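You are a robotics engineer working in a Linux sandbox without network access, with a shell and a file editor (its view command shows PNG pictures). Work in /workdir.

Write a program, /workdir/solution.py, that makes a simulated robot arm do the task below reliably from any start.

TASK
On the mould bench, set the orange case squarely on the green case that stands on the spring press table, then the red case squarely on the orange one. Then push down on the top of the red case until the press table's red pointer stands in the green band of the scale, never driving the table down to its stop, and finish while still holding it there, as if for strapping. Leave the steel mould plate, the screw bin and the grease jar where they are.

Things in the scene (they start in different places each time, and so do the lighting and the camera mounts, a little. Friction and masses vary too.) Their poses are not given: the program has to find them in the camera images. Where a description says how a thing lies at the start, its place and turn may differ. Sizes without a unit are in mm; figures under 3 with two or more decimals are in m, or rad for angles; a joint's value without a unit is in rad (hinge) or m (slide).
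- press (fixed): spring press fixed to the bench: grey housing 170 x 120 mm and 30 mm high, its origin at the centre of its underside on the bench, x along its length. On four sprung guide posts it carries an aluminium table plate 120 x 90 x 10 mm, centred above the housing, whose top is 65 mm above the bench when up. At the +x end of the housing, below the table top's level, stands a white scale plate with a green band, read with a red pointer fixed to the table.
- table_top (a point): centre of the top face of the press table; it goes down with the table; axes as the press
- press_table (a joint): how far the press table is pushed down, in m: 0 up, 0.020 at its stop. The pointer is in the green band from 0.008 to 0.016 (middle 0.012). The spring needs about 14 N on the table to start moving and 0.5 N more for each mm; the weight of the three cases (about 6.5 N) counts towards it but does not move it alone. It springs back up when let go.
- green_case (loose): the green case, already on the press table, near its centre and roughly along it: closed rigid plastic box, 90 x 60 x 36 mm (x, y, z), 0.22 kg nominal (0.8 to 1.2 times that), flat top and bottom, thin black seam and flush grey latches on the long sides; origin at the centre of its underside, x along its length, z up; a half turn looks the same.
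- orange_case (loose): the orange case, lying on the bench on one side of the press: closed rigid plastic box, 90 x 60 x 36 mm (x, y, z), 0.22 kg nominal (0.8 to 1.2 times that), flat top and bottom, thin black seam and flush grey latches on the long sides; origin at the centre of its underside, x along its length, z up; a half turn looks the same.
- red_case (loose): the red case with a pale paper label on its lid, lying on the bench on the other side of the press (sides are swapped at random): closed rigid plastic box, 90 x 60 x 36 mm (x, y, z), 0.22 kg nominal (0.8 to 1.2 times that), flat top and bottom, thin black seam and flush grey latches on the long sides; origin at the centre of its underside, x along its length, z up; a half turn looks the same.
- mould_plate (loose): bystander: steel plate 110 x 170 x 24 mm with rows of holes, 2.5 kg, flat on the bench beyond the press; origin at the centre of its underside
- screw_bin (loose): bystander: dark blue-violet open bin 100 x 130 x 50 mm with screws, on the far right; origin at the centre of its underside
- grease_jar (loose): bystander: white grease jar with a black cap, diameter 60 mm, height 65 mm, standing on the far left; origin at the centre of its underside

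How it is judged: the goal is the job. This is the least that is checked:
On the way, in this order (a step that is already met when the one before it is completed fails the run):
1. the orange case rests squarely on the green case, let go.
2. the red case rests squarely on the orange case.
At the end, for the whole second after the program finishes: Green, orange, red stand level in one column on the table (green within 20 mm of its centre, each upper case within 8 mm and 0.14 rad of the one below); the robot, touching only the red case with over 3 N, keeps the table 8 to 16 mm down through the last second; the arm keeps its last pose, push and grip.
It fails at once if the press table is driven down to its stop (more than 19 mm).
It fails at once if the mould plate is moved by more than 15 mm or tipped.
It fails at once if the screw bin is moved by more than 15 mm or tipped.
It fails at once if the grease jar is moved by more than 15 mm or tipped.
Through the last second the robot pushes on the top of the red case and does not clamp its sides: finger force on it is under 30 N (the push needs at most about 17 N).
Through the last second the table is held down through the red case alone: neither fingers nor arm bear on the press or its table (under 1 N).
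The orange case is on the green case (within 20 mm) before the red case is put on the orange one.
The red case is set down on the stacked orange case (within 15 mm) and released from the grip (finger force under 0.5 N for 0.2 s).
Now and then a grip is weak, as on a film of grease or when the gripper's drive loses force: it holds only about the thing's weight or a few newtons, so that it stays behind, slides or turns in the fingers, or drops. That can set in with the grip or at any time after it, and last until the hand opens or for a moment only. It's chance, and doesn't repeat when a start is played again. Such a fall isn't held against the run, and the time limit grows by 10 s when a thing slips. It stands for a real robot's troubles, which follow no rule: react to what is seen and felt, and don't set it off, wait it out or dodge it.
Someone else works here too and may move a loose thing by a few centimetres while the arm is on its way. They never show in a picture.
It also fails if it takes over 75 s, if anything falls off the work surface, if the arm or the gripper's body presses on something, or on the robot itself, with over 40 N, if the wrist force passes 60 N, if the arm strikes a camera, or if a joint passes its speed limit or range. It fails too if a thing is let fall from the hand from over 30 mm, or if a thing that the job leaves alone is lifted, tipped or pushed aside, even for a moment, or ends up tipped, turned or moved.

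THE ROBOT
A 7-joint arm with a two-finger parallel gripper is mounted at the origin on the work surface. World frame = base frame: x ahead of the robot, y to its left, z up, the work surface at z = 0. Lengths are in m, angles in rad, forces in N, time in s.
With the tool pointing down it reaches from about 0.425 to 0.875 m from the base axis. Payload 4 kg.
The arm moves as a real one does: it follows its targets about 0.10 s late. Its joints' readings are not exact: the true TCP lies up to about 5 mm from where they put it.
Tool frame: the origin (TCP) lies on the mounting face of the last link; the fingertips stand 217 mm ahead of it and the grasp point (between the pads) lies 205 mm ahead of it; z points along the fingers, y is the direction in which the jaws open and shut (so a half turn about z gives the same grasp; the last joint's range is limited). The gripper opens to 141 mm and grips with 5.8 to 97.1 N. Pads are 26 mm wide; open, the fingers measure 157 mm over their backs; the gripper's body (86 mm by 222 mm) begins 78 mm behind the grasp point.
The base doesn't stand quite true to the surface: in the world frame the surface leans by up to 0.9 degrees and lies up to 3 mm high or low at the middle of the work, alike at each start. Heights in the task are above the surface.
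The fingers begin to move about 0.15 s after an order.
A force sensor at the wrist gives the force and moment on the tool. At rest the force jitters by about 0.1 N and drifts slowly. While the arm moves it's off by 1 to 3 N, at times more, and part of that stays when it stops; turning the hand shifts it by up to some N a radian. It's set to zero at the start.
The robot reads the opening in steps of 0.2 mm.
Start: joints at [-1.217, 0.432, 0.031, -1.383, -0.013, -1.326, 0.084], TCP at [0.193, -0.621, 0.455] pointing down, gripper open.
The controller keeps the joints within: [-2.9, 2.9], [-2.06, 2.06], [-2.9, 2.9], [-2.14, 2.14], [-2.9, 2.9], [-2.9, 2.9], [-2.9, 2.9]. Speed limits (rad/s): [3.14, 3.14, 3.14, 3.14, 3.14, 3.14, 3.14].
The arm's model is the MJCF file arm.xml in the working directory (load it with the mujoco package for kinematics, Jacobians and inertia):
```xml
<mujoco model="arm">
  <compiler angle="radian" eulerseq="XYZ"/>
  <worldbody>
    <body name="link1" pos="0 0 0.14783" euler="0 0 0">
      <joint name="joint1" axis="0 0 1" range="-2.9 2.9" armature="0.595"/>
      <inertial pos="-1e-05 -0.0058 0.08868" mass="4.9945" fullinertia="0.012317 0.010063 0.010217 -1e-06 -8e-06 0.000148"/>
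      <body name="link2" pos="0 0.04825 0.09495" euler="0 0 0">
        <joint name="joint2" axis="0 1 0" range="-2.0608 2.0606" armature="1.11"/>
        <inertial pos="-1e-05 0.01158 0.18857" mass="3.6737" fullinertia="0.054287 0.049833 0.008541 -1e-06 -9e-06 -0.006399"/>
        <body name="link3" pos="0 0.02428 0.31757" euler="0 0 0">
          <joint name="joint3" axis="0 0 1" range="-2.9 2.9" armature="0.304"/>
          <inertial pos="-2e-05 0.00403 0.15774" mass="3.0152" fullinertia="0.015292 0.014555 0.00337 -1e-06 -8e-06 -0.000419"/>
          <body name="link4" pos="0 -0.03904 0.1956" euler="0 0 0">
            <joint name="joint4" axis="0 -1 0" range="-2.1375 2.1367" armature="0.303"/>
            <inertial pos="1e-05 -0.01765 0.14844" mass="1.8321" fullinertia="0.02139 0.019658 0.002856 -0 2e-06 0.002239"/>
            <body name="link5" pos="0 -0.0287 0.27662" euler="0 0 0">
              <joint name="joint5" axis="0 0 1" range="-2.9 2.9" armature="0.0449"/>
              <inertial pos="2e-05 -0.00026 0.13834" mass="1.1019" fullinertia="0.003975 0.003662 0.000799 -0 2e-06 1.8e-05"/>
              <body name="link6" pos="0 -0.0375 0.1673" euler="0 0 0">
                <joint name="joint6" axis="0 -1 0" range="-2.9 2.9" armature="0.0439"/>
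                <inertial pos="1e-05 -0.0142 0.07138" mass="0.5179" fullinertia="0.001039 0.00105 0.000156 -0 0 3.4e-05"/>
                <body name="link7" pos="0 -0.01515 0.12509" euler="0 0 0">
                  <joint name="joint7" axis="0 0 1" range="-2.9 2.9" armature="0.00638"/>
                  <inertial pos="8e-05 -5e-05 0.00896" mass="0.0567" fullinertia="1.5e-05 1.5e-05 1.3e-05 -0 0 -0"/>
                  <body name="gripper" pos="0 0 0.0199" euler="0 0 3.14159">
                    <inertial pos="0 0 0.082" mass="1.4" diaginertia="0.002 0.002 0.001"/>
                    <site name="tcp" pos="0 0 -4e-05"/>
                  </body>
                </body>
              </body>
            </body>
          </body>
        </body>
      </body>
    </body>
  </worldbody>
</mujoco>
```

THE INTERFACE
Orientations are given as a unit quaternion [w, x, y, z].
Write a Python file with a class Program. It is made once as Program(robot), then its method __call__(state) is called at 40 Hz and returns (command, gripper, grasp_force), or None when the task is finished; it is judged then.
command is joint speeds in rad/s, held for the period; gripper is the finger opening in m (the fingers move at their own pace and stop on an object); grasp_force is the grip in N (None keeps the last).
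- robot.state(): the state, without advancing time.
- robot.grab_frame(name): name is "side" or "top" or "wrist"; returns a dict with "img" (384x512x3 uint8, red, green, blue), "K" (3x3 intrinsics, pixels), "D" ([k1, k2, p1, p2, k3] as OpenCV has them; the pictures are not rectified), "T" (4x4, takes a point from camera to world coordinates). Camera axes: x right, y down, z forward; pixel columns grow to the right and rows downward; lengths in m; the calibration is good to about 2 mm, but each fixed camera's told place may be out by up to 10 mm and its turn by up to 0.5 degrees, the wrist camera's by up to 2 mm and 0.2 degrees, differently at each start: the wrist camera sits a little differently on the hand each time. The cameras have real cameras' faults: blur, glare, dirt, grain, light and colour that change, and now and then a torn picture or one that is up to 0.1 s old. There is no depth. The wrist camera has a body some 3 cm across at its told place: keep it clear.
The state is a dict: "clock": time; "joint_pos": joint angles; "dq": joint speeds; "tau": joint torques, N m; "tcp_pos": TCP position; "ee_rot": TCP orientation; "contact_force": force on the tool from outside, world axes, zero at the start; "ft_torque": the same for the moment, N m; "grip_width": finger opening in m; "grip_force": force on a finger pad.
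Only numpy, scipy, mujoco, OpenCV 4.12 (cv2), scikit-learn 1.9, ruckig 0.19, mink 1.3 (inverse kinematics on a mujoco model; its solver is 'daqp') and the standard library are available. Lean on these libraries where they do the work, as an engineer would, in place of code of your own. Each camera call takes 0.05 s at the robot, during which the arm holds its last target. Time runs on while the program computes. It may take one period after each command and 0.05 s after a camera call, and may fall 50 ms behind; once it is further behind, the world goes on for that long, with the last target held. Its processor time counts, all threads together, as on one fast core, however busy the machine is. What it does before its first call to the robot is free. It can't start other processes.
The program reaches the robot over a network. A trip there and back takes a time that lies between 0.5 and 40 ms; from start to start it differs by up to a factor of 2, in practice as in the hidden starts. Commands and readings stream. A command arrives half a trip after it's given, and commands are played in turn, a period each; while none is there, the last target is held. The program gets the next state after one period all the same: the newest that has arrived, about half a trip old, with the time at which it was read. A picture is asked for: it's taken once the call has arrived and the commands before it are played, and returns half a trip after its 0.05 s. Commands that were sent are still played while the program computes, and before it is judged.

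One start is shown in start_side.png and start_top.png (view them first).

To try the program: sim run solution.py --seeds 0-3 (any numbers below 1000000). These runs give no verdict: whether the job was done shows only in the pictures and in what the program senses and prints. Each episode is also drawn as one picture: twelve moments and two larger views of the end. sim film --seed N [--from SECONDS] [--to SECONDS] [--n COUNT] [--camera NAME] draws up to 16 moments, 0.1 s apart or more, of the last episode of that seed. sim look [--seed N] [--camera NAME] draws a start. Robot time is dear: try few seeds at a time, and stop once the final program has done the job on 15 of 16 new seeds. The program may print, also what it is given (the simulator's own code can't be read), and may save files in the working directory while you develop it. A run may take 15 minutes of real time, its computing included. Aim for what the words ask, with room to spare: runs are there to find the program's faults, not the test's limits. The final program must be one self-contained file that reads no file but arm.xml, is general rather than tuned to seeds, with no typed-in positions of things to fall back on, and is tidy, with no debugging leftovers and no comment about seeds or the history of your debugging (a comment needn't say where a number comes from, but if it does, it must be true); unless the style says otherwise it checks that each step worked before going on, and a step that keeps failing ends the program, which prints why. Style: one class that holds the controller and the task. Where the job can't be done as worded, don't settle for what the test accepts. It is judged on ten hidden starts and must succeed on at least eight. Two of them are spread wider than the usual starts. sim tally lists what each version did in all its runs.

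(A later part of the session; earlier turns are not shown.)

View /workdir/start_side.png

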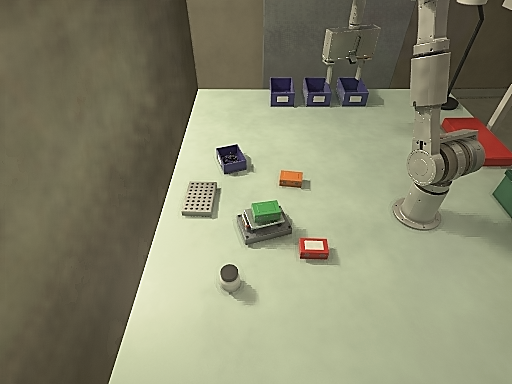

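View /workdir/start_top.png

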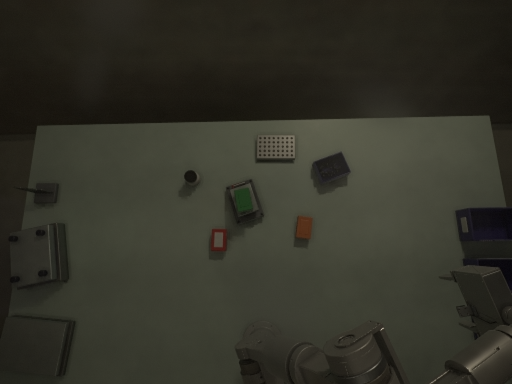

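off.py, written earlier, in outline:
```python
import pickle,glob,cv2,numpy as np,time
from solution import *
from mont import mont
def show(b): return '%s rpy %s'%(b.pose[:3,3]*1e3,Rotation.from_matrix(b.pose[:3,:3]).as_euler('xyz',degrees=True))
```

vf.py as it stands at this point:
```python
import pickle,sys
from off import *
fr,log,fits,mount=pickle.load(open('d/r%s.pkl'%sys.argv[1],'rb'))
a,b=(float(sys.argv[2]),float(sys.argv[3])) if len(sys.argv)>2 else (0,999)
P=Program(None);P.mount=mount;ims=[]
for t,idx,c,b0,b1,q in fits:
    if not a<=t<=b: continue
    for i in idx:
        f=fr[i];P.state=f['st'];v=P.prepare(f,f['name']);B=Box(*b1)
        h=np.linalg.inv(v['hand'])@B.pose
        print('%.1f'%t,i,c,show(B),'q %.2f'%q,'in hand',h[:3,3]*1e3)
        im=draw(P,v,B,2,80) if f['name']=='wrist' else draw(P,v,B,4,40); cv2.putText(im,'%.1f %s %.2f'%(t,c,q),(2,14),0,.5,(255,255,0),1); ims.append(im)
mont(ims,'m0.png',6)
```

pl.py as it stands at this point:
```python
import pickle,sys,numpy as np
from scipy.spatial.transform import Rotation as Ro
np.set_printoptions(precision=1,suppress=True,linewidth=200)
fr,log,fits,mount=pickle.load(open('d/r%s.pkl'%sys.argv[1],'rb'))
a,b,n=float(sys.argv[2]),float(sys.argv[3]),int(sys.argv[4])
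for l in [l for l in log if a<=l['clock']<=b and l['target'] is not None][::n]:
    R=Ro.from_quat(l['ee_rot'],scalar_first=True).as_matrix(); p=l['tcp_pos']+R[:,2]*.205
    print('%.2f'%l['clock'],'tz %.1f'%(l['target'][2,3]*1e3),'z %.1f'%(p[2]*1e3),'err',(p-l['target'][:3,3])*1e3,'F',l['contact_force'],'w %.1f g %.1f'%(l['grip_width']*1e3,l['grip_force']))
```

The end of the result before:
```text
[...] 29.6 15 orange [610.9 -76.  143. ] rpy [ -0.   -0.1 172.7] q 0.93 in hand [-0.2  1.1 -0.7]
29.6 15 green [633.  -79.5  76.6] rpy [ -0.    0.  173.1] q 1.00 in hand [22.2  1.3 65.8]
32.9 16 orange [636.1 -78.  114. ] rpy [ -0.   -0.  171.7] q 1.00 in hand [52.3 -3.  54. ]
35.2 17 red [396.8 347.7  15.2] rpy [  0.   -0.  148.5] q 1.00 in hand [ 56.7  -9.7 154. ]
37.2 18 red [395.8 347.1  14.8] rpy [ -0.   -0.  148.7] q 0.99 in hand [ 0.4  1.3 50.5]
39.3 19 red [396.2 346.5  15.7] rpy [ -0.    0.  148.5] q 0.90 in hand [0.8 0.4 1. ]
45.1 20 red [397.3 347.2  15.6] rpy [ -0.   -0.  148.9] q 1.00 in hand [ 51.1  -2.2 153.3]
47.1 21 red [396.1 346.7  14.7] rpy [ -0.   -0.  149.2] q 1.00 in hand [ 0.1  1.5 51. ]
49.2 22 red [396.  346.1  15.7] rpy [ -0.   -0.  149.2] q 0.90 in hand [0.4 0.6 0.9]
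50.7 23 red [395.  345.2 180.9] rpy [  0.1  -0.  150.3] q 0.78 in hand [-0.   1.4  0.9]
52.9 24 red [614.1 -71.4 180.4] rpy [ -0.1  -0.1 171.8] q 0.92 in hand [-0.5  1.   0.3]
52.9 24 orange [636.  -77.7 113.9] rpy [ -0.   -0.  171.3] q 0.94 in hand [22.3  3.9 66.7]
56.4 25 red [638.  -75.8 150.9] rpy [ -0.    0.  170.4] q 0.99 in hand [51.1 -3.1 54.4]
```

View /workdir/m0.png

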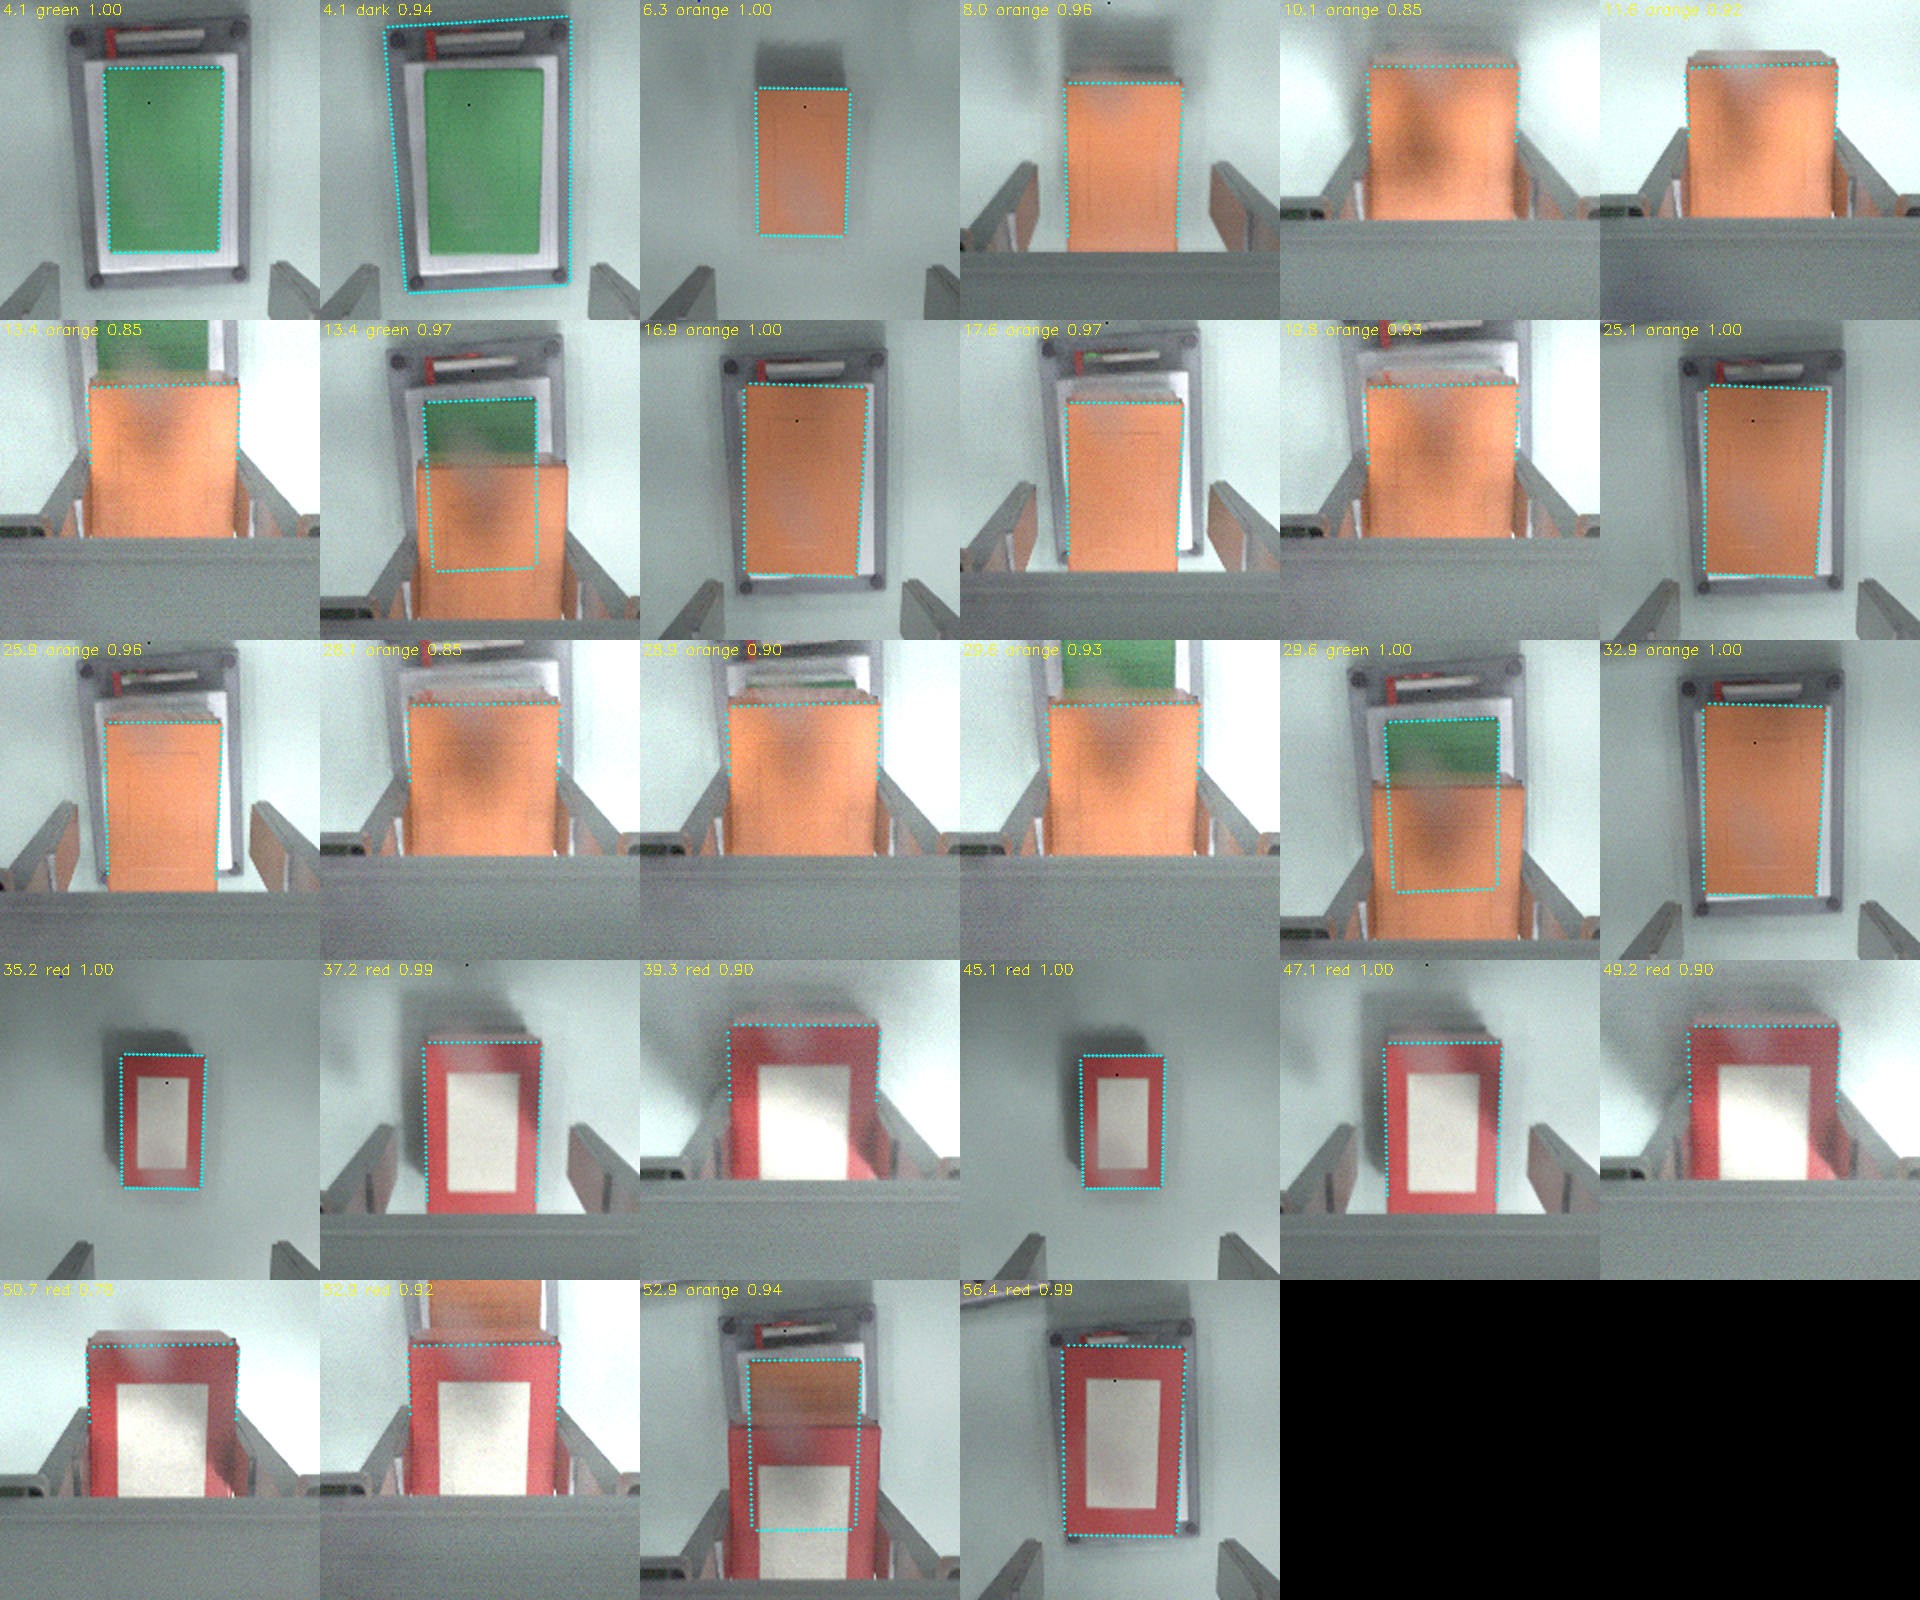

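```bash
cd /workdir; cat > b.py <<'E'
import pickle,glob,os
from off import *
ims=[]
for n in sorted(glob.glob('d/r*.pkl'),key=os.path.getmtime)[2:]:
    fr,log,fits,mount=pickle.load(open(n,'rb')); P=Program(None);P.mount=mount; print(n)
    for a,b in zip(log,log[1:]):
        if a['opening']==0 and b['opening']>0:
            P.state=a; h=P.hand(); print('  release %.1f'%a['clock'],(h-a['target'])[:3,3]*1e3,Rotation.from_matrix(h[:3,:3]@a['target'][:3,:3].T).as_rotvec()*1e3, 'F',a['contact_force'])
    for t,idx,c,b0,b1,q in fits:
        if c=='dark':
            f=fr[idx[0]];P.state=f['st'];v=P.prepare(f,'wrist'); ims.append(draw(P,v,Box(*b1),3,85)); print('  press',q)
mont(ims,'m0.png')
E
python b.py; python vf.py 03247658 >o.txt; cat o.txt; python b.py >/dev/null
```

View /workdir/m0.png

```text
d/r03440337.pkl
  release 14.8 [0.5 0.1 1.9] [ 0.3 -0.9  0.4] F [-0.1  1.1  0.1]
  release 26.9 [0.5 1.  1.7] [ 0.  -0.9  2.6] F [-0.4  0.7 -2.6]
  press 0.7291666666666666
d/r03410323.pkl
  release 14.7 [-0.2  0.   1.5] [0.1 0.5 0.1] F [-0.7 -1.  -2.2]
  release 27.7 [ 0.3 -0.3  2.1] [-0.6 -0.7  0.1] F [-0.9 -0.6  0.7]
  press 0.96875
d/r03565981.pkl
  release 15.1 [0.7 0.5 1.9] [ 0.3 -1.   0.5] F [-0.7 -0.  -2.1]
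  release 27.0 [0.7 0.4 2. ] [-0.  -1.3  0.8] F [-0.7  0.2 -0.6]
  press 0.7552083333333334
d/r03309337.pkl
  release 14.3 [0.9 0.5 2.5] [-0.4 -1.8  1.7] F [ 1.  -0.9 -2.3]
  release 27.3 [0.3 0.4 2. ] [ 0.1 -0.7  1. ] F [ 1.6 -0.6 -0.4]
  press 0.578125
d/r03247658.pkl
  release 15.5 [0.8 0.2 2. ] [-0.1 -1.1  0.6] F [-1.5  0.7 -2.1]
  release 28.3 [0.1 0.4 1.5] [ 0.2 -0.1  0.8] F [-1.   1.  -1.8]
  press 0.8324607329842932
d/r03629865.pkl
  release 15.8 [0.8 0.7 2. ] [ 0.5 -1.3  0.8] F [ 3.7  0.3 -0.6]
  release 27.8 [0.1 0.2 1.6] [ 0.1 -0.3  0.4] F [ 3.7  0.9 -0.6]
  press 0.90625
d/r03440574.pkl
  release 15.4 [0.2 0.1 1.6] [ 0.1 -0.4 -0.4] F [-0.8  1.8 -0.2]
  release 28.3 [1.9 0.6 2.5] [-0.3 -3.1  1.5] F [-0.9  1.8 -2.5]
  press 0.8541666666666666
d/r03664558.pkl
  release 14.9 [1.3 3.6 2.3] [ 0.  -1.6  5.7] F [-2.1 -0.1 -2.3]
  release 23.1 [-0.2  0.3  1.5] [0.1 0.5 0.4] F [-2.4  0.3  0.5]
  release 30.9 [1.7 0.7 2.6] [-0.2 -2.5  1.6] F [-2.1 -0.2 -1.9]
  release 42.8 [-0.3 -0.1  1.4] [-0.6  0.5  0.6] F [-1.   0.5  1.2]
  release 54.4 [0.6 1.8 1.9] [-0.2 -0.5  3.1] F [-2.1 -0.4 -2.1]
  press 0.9375
4.1 2 green [490.5 -61.4  77.8] rpy [  0.   -0.  173.8] q 1.00 in hand [54.7 -4.3 60.2]
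4.1 2 dark [491.  -66.1   9.8] rpy [  0.   -0.  169.4] q 0.83 in hand [ 55.6   0.4 128.2]
6.1 3 orange [430.5 235.3  13.8] rpy [  0.   -0.  123.7] q 1.00 in hand [ 52.  -11.8 118.9]
8.0 4 orange [429.8 234.6  13.8] rpy [  0.    0.  123.7] q 1.00 in hand [ 1.   1.4 50. ]
10.1 5 orange [430.4 234.7  15. ] rpy [  0.   -0.  123.5] q 1.00 in hand [ 0.4 -0.8  0.8]
11.5 6 orange [430.5 234.5 144.3] rpy [  0.    0.  123.5] q 1.00 in hand [ 0.2 -0.8  1.2]
13.4 7 orange [469.9 -57.3 144.3] rpy [ -0.    0.1 173.9] q 1.00 in hand [ 0.4 -0.9  0.9]
13.4 7 green [490.7 -61.9  77.8] rpy [  0.   -0.  173.8] q 1.00 in hand [21.5  1.6 67.4]
17.5 8 orange [491.2 -61.6 114.3] rpy [  0.   -0.  174.3] q 1.00 in hand [49.6 -1.2 54.8]
19.3 9 red [ 456.3 -221.4   11.7] rpy [ 0.   0.  61.8] q 1.00 in hand [ 53.6   0.9 157.6]
20.9 10 red [ 456.7 -220.8   12. ] rpy [ 0.  -0.  61.6] q 1.00 in hand [ 2.4 -0.2 49.9]
23.0 11 red [ 456.6 -220.3   12.9] rpy [-0.   0.  62.1] q 1.00 in hand [ 0.5 -0.4  1.1]
24.5 12 red [ 456.4 -220.3  181.3] rpy [ 0.   0.  61.8] q 1.00 in hand [ 0.7 -0.4  0.7]
26.3 13 red [473.7 -58.8 181.2] rpy [-0.  -0.  -6.1] q 0.90 in hand [ 4.8 -0.7  0.3]
26.3 13 orange [491.4 -62.  114.3] rpy [  0.   -0.  174.4] q 1.00 in hand [22.6  0.6 67.3]
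30.3 14 red [488.3 -61.  152.6] rpy [ -0.   -0.  174.6] q 0.99 in hand [45.3 -0.1 53. ]
```

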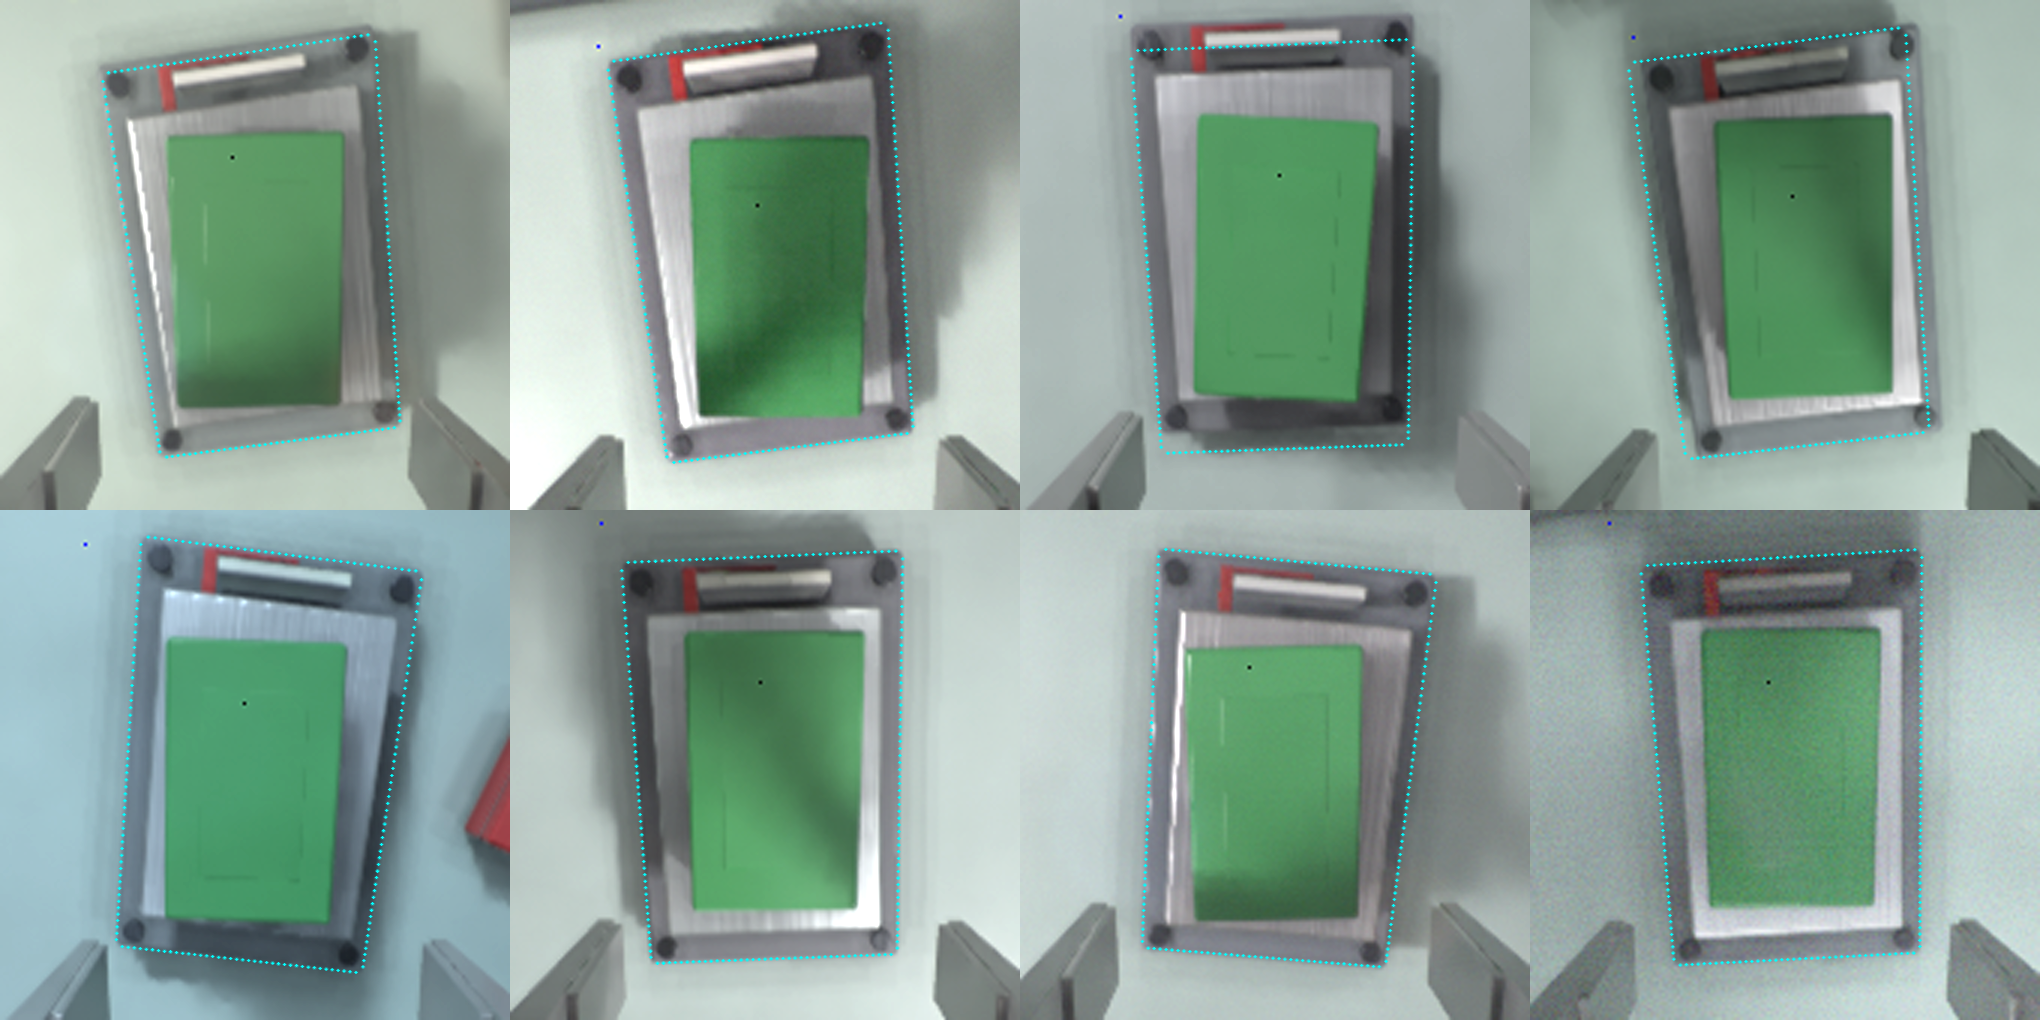

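```bash
cd /workdir; python pl.py 03664558 12.6 15.3 3; echo; python pl.py 03440574 26.2 28.6 3; python pl.py 03664558 43.1 43.9 2
```

```text
12.61 tz 143.9 z 146.2 err [-11.3 -19.6   2.4] F [-0.1 -0.7 -2.2] w 59.9 g 40.0
12.68 tz 143.9 z 146.0 err [-3.7 -4.8  2.1] F [-1.8  2.4 -2. ] w 59.9 g 40.0
12.76 tz 143.9 z 145.8 err [0.8 5.  1.9] F [-1.3  2.2 -1.7] w 59.9 g 40.0
12.83 tz 143.9 z 145.3 err [1.3 6.  1.4] F [-2.3  0.9 -2.3] w 59.9 g 40.0
12.91 tz 143.9 z 144.9 err [0.4 3.1 1.1] F [-2.4 -0.5 -2.3] w 59.9 g 40.0
12.98 tz 143.9 z 144.6 err [-0.2  0.9  0.8] F [-2.4 -0.6 -2.4] w 59.9 g 40.0
13.06 tz 143.9 z 144.4 err [-0.5 -0.7  0.5] F [-2.1 -0.6 -2.7] w 59.9 g 40.0
13.13 tz 143.9 z 144.2 err [-0.6 -1.9  0.3] F [-1.9 -0.2 -2.3] w 59.9 g 40.0
13.21 tz 143.9 z 144.0 err [-0.7 -2.6  0.2] F [-2.  -0.4 -2.4] w 59.9 g 40.0
13.28 tz 143.9 z 144.0 err [-0.7 -3.   0.1] F [-2.2 -0.6 -2.2] w 59.9 g 40.0
13.36 tz 143.8 z 143.9 err [-0.8 -3.   0.1] F [-2.2 -0.4 -2.2] w 59.9 g 40.0
13.50 tz 142.2 z 143.9 err [-2.2 -2.5  1.7] F [-2.4 -0.3 -2.2] w 59.9 g 40.0
13.57 tz 136.1 z 143.5 err [-7.8 -1.2  7.4] F [-2.4 -0.4 -1.6] w 59.9 g 40.0
13.65 tz 128.0 z 140.3 err [-13.3   0.6  12.3] F [-4.  -0.3 -1.3] w 59.9 g 40.0
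13.72 tz 122.1 z 133.3 err [-11.4   2.3  11.3] F [-1.9 -0.5 -2. ] w 59.9 g 40.0
13.80 tz 120.6 z 125.5 err [-4.8  3.   4.9] F [-1.6  0.8 -2.7] w 59.9 g 40.0
13.88 tz 120.6 z 121.1 err [-0.9  1.2  0.4] F [-1.5 -0.9 -3. ] w 59.9 g 40.0
13.95 tz 120.6 z 120.0 err [-0.4 -0.3 -0.6] F [-2.4 -0.4 -2.7] w 59.9 g 40.0
14.03 tz 120.6 z 120.3 err [-0.1 -1.6 -0.3] F [-2.2 -0.5 -2.3] w 59.9 g 40.0
14.10 tz 120.6 z 120.3 err [-0.2 -2.5 -0.3] F [-2.7 -0.4 -2.2] w 59.9 g 40.0
14.18 tz 120.6 z 120.3 err [-0.3 -2.9 -0.3] F [-2.3 -0.2 -2.1] w 59.9 g 40.0
14.25 tz 120.6 z 120.3 err [-0.2 -2.8 -0.3] F [-2.2 -0.6 -2.1] w 59.9 g 40.0
14.32 tz 119.8 z 120.3 err [-0.2 -2.1  0.5] F [-2.4  0.  -2.2] w 59.9 g 40.0
14.40 tz 118.9 z 120.3 err [-0.1 -1.4  1.4] F [-2.5 -0.3 -2.3] w 59.9 g 40.0
14.47 tz 118.0 z 120.3 err [ 0.1 -0.7  2.3] F [-2.3 -0.3 -2.1] w 59.9 g 40.0
14.55 tz 117.1 z 120.0 err [0.6 0.1 2.8] F [-2.4 -0.4 -2.1] w 59.9 g 40.0
14.62 tz 116.2 z 119.4 err [1.4 1.  3.1] F [-2.3 -0.3 -2.4] w 59.9 g 40.0
14.70 tz 115.3 z 118.6 err [2.  2.  3.2] F [-1.8 -0.7 -1.8] w 59.9 g 40.0
14.78 tz 114.4 z 117.3 err [2.  3.  2.8] F [-2.3 -0.5 -2.2] w 59.9 g 40.0
14.85 tz 113.5 z 115.9 err [1.5 3.9 2.4] F [-2.3  0.7 -2.3] w 59.9 g 40.0
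14.93 tz 115.2 z 115.2 err [1.2 3.  0. ] F [-2.  -0.3  1.6] w 59.9 g 40.0
15.00 tz 115.2 z 115.2 err [1.1 2.7 0. ] F [-2.3  1.2  3.2] w 59.9 g 40.0
15.07 tz 115.2 z 115.1 err [ 1.  2. -0.] F [-2.   0.1  1.3] w 60.3 g 0.0
15.15 tz 115.2 z 114.9 err [ 0.7  0.9 -0.2] F [-2.1 -0.   0.1] w 67.6 g 0.0
15.22 tz 115.2 z 114.8 err [ 0.5  0.1 -0.3] F [-1.9 -0.2 -0.1] w 77.5 g 0.0
15.30 tz 115.2 z 114.8 err [ 0.2 -0.2 -0.3] F [-2.3 -0.4  0.1] w 83.1 g 0.0

26.22 tz 179.0 z 180.9 err [-1.3 -4.6  1.9] F [-1.5  0.9 -2.2] w 59.9 g 40.0
26.29 tz 179.0 z 180.4 err [-0.8 -3.5  1.4] F [-1.1  1.4 -2.3] w 59.9 g 40.0
26.37 tz 179.0 z 180.0 err [ 0.2 -1.   1. ] F [-0.9  1.  -2.3] w 59.9 g 40.0
26.44 tz 179.0 z 179.8 err [1.5 2.  0.8] F [-0.7  1.4 -1.7] w 59.9 g 40.0
26.52 tz 179.0 z 179.6 err [1.9 3.4 0.6] F [-0.9  1.5 -2.1] w 59.9 g 40.0
26.59 tz 179.0 z 179.5 err [1.5 2.6 0.5] F [-1.1  1.3 -2.4] w 59.9 g 40.0
26.67 tz 179.0 z 179.4 err [1.3 2.2 0.4] F [-1.3  1.4 -2.5] w 59.9 g 40.0
26.74 tz 179.0 z 179.4 err [1.1 2.1 0.4] F [-1.2  1.6 -2.6] w 59.9 g 40.0
26.88 tz 177.3 z 179.4 err [-0.7  1.2  2. ] F [-1.1  1.9 -2.3] w 59.9 g 40.0
26.95 tz 171.2 z 179.3 err [-6.2 -0.5  8.1] F [-1.1  1.6 -1.4] w 59.9 g 40.0
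27.02 tz 163.0 z 175.9 err [-11.7  -2.6  12.9] F [-2.2  1.5 -1.2] w 59.9 g 40.0
27.10 tz 157.1 z 168.1 err [-12.4  -3.6  11.1] F [-0.6  1.2 -2.7] w 59.9 g 40.0
27.18 tz 155.6 z 159.9 err [-7.6 -2.9  4.4] F [-0.7  1.3 -4. ] w 59.9 g 40.0
27.25 tz 155.5 z 155.8 err [-2.3 -2.1  0.3] F [ 0.2  1.7 -3.5] w 59.9 g 40.0
27.32 tz 155.5 z 154.9 err [-1.  -1.1 -0.6] F [-1.2  1.6 -2.5] w 59.9 g 40.0
27.40 tz 155.5 z 155.1 err [-0.2 -0.3 -0.5] F [-0.7  1.4 -2.3] w 59.9 g 40.0
27.48 tz 155.5 z 155.3 err [ 0.3  0.5 -0.2] F [-0.8  1.5 -2.2] w 59.9 g 40.0
27.55 tz 155.5 z 155.4 err [ 0.7  1.2 -0.1] F [-1.1  1.4 -2.4] w 59.9 g 40.0
27.62 tz 155.5 z 155.5 err [ 1.   1.9 -0. ] F [-1.   1.6 -2.3] w 59.9 g 40.0
27.70 tz 155.5 z 155.5 err [1.3 2.5 0. ] F [-1.1  1.6 -2.4] w 59.9 g 40.0
27.77 tz 155.5 z 155.6 err [1.3 2.6 0. ] F [-0.9  1.6 -2.5] w 59.9 g 40.0
27.85 tz 155.1 z 155.6 err [1.1 2.4 0.6] F [-1.1  1.7 -2.5] w 59.9 g 40.0
27.93 tz 154.2 z 155.6 err [1.  2.4 1.4] F [-1.2  1.5 -2.1] w 59.9 g 40.0
28.00 tz 153.3 z 155.1 err [0.9 2.4 1.9] F [-1.3  1.6 -2.4] w 59.9 g 40.0
28.07 tz 152.4 z 154.6 err [0.9 2.3 2.3] F [-1.5  1.5 -2.4] w 59.9 g 40.0
28.15 tz 151.5 z 154.1 err [1.3 1.8 2.7] F [-1.3  1.6 -2.5] w 59.9 g 40.0
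28.23 tz 150.6 z 153.4 err [2.  1.2 2.9] F [-1.2  1.6 -2.2] w 59.9 g 40.0
28.30 tz 149.7 z 152.2 err [2.2 0.7 2.6] F [-0.6  1.6 -2.6] w 59.9 g 40.0
28.38 tz 151.5 z 151.5 err [ 1.7  0.5 -0. ] F [-0.3  2.2  3.3] w 59.9 g 40.0
28.45 tz 151.5 z 151.4 err [ 1.6  0.3 -0.1] F [-0.3  2.3  4. ] w 59.9 g 40.0
28.52 tz 151.5 z 151.4 err [ 1.6  0.2 -0.1] F [-0.9  1.8  0.6] w 60.3 g 0.0
28.60 tz 151.5 z 151.1 err [ 1.1 -0.2 -0.3] F [-1.   1.6  0.1] w 67.6 g 0.0
43.10 tz 12.0 z 12.4 err [-3.  -5.6  0.3] F [-19.4 -12.3  41.1] w 74.0 g 20.1
43.15 tz 12.0 z 12.6 err [-4.3 -7.7  0.6] F [-22.7 -14.3  46.2] w 79.2 g 23.0
43.20 tz 12.0 z 12.7 err [-4.8 -8.4  0.7] F [-23.1 -14.6  46.8] w 81.0 g 23.4
43.25 tz 12.0 z 12.7 err [-5.  -8.7  0.7] F [-22.6 -14.9  46.7] w 81.6 g 23.3
43.30 tz 12.0 z 12.8 err [-5.  -8.8  0.7] F [-22.3 -15.1  46.5] w 81.9 g 23.2
43.35 tz 12.0 z 12.8 err [-5.  -8.8  0.7] F [-22.3 -15.2  46.4] w 81.9 g 23.2
43.40 tz 12.2 z 12.8 err [-5.1 -8.8  0.5] F [-22.1 -15.3  46.4] w 82.1 g 23.2
43.45 tz 13.7 z 12.8 err [-5.1 -8.8 -1. ] F [-22.3 -15.2  46.2] w 82.1 g 23.1
43.50 tz 17.7 z 12.8 err [-5.1 -8.8 -4.9] F [-20.8 -14.3  41.9] w 82.1 g 20.9
43.55 tz 24.8 z 12.9 err [ -5.1  -8.9 -11.9] F [-15.3 -11.3  24.9] w 82.1 g 12.5
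43.60 tz 35.2 z 13.5 err [ -4.3  -7.3 -21.7] F [ 0.3 -3.2 -0.5] w 82.2 g 0.0
43.65 tz 48.8 z 17.4 err [ -2.3  -4.3 -31.4] F [ 0.4 -0.5 -1.2] w 82.2 g 0.0
43.70 tz 65.3 z 25.7 err [ -2.4  -4.9 -39.5] F [-2.1  1.2 -1.8] w 82.2 g 0.0
43.75 tz 83.2 z 37.2 err [ -2.3  -5.5 -46.1] F [-2.5  0.9 -2.5] w 82.4 g 0.0
43.80 tz 101.5 z 51.8 err [ -2.2  -5.5 -49.7] F [-1.   0.2 -2.1] w 82.4 g 0.0
43.85 tz 118.9 z 68.7 err [ -2.   -4.7 -50.2] F [ 0.1  0.8 -0.8] w 82.4 g 0.0
43.90 tz 134.1 z 86.7 err [ -1.9  -3.8 -47.4] F [-1.7 -0.2  0.2] w 82.4 g 0.0
```

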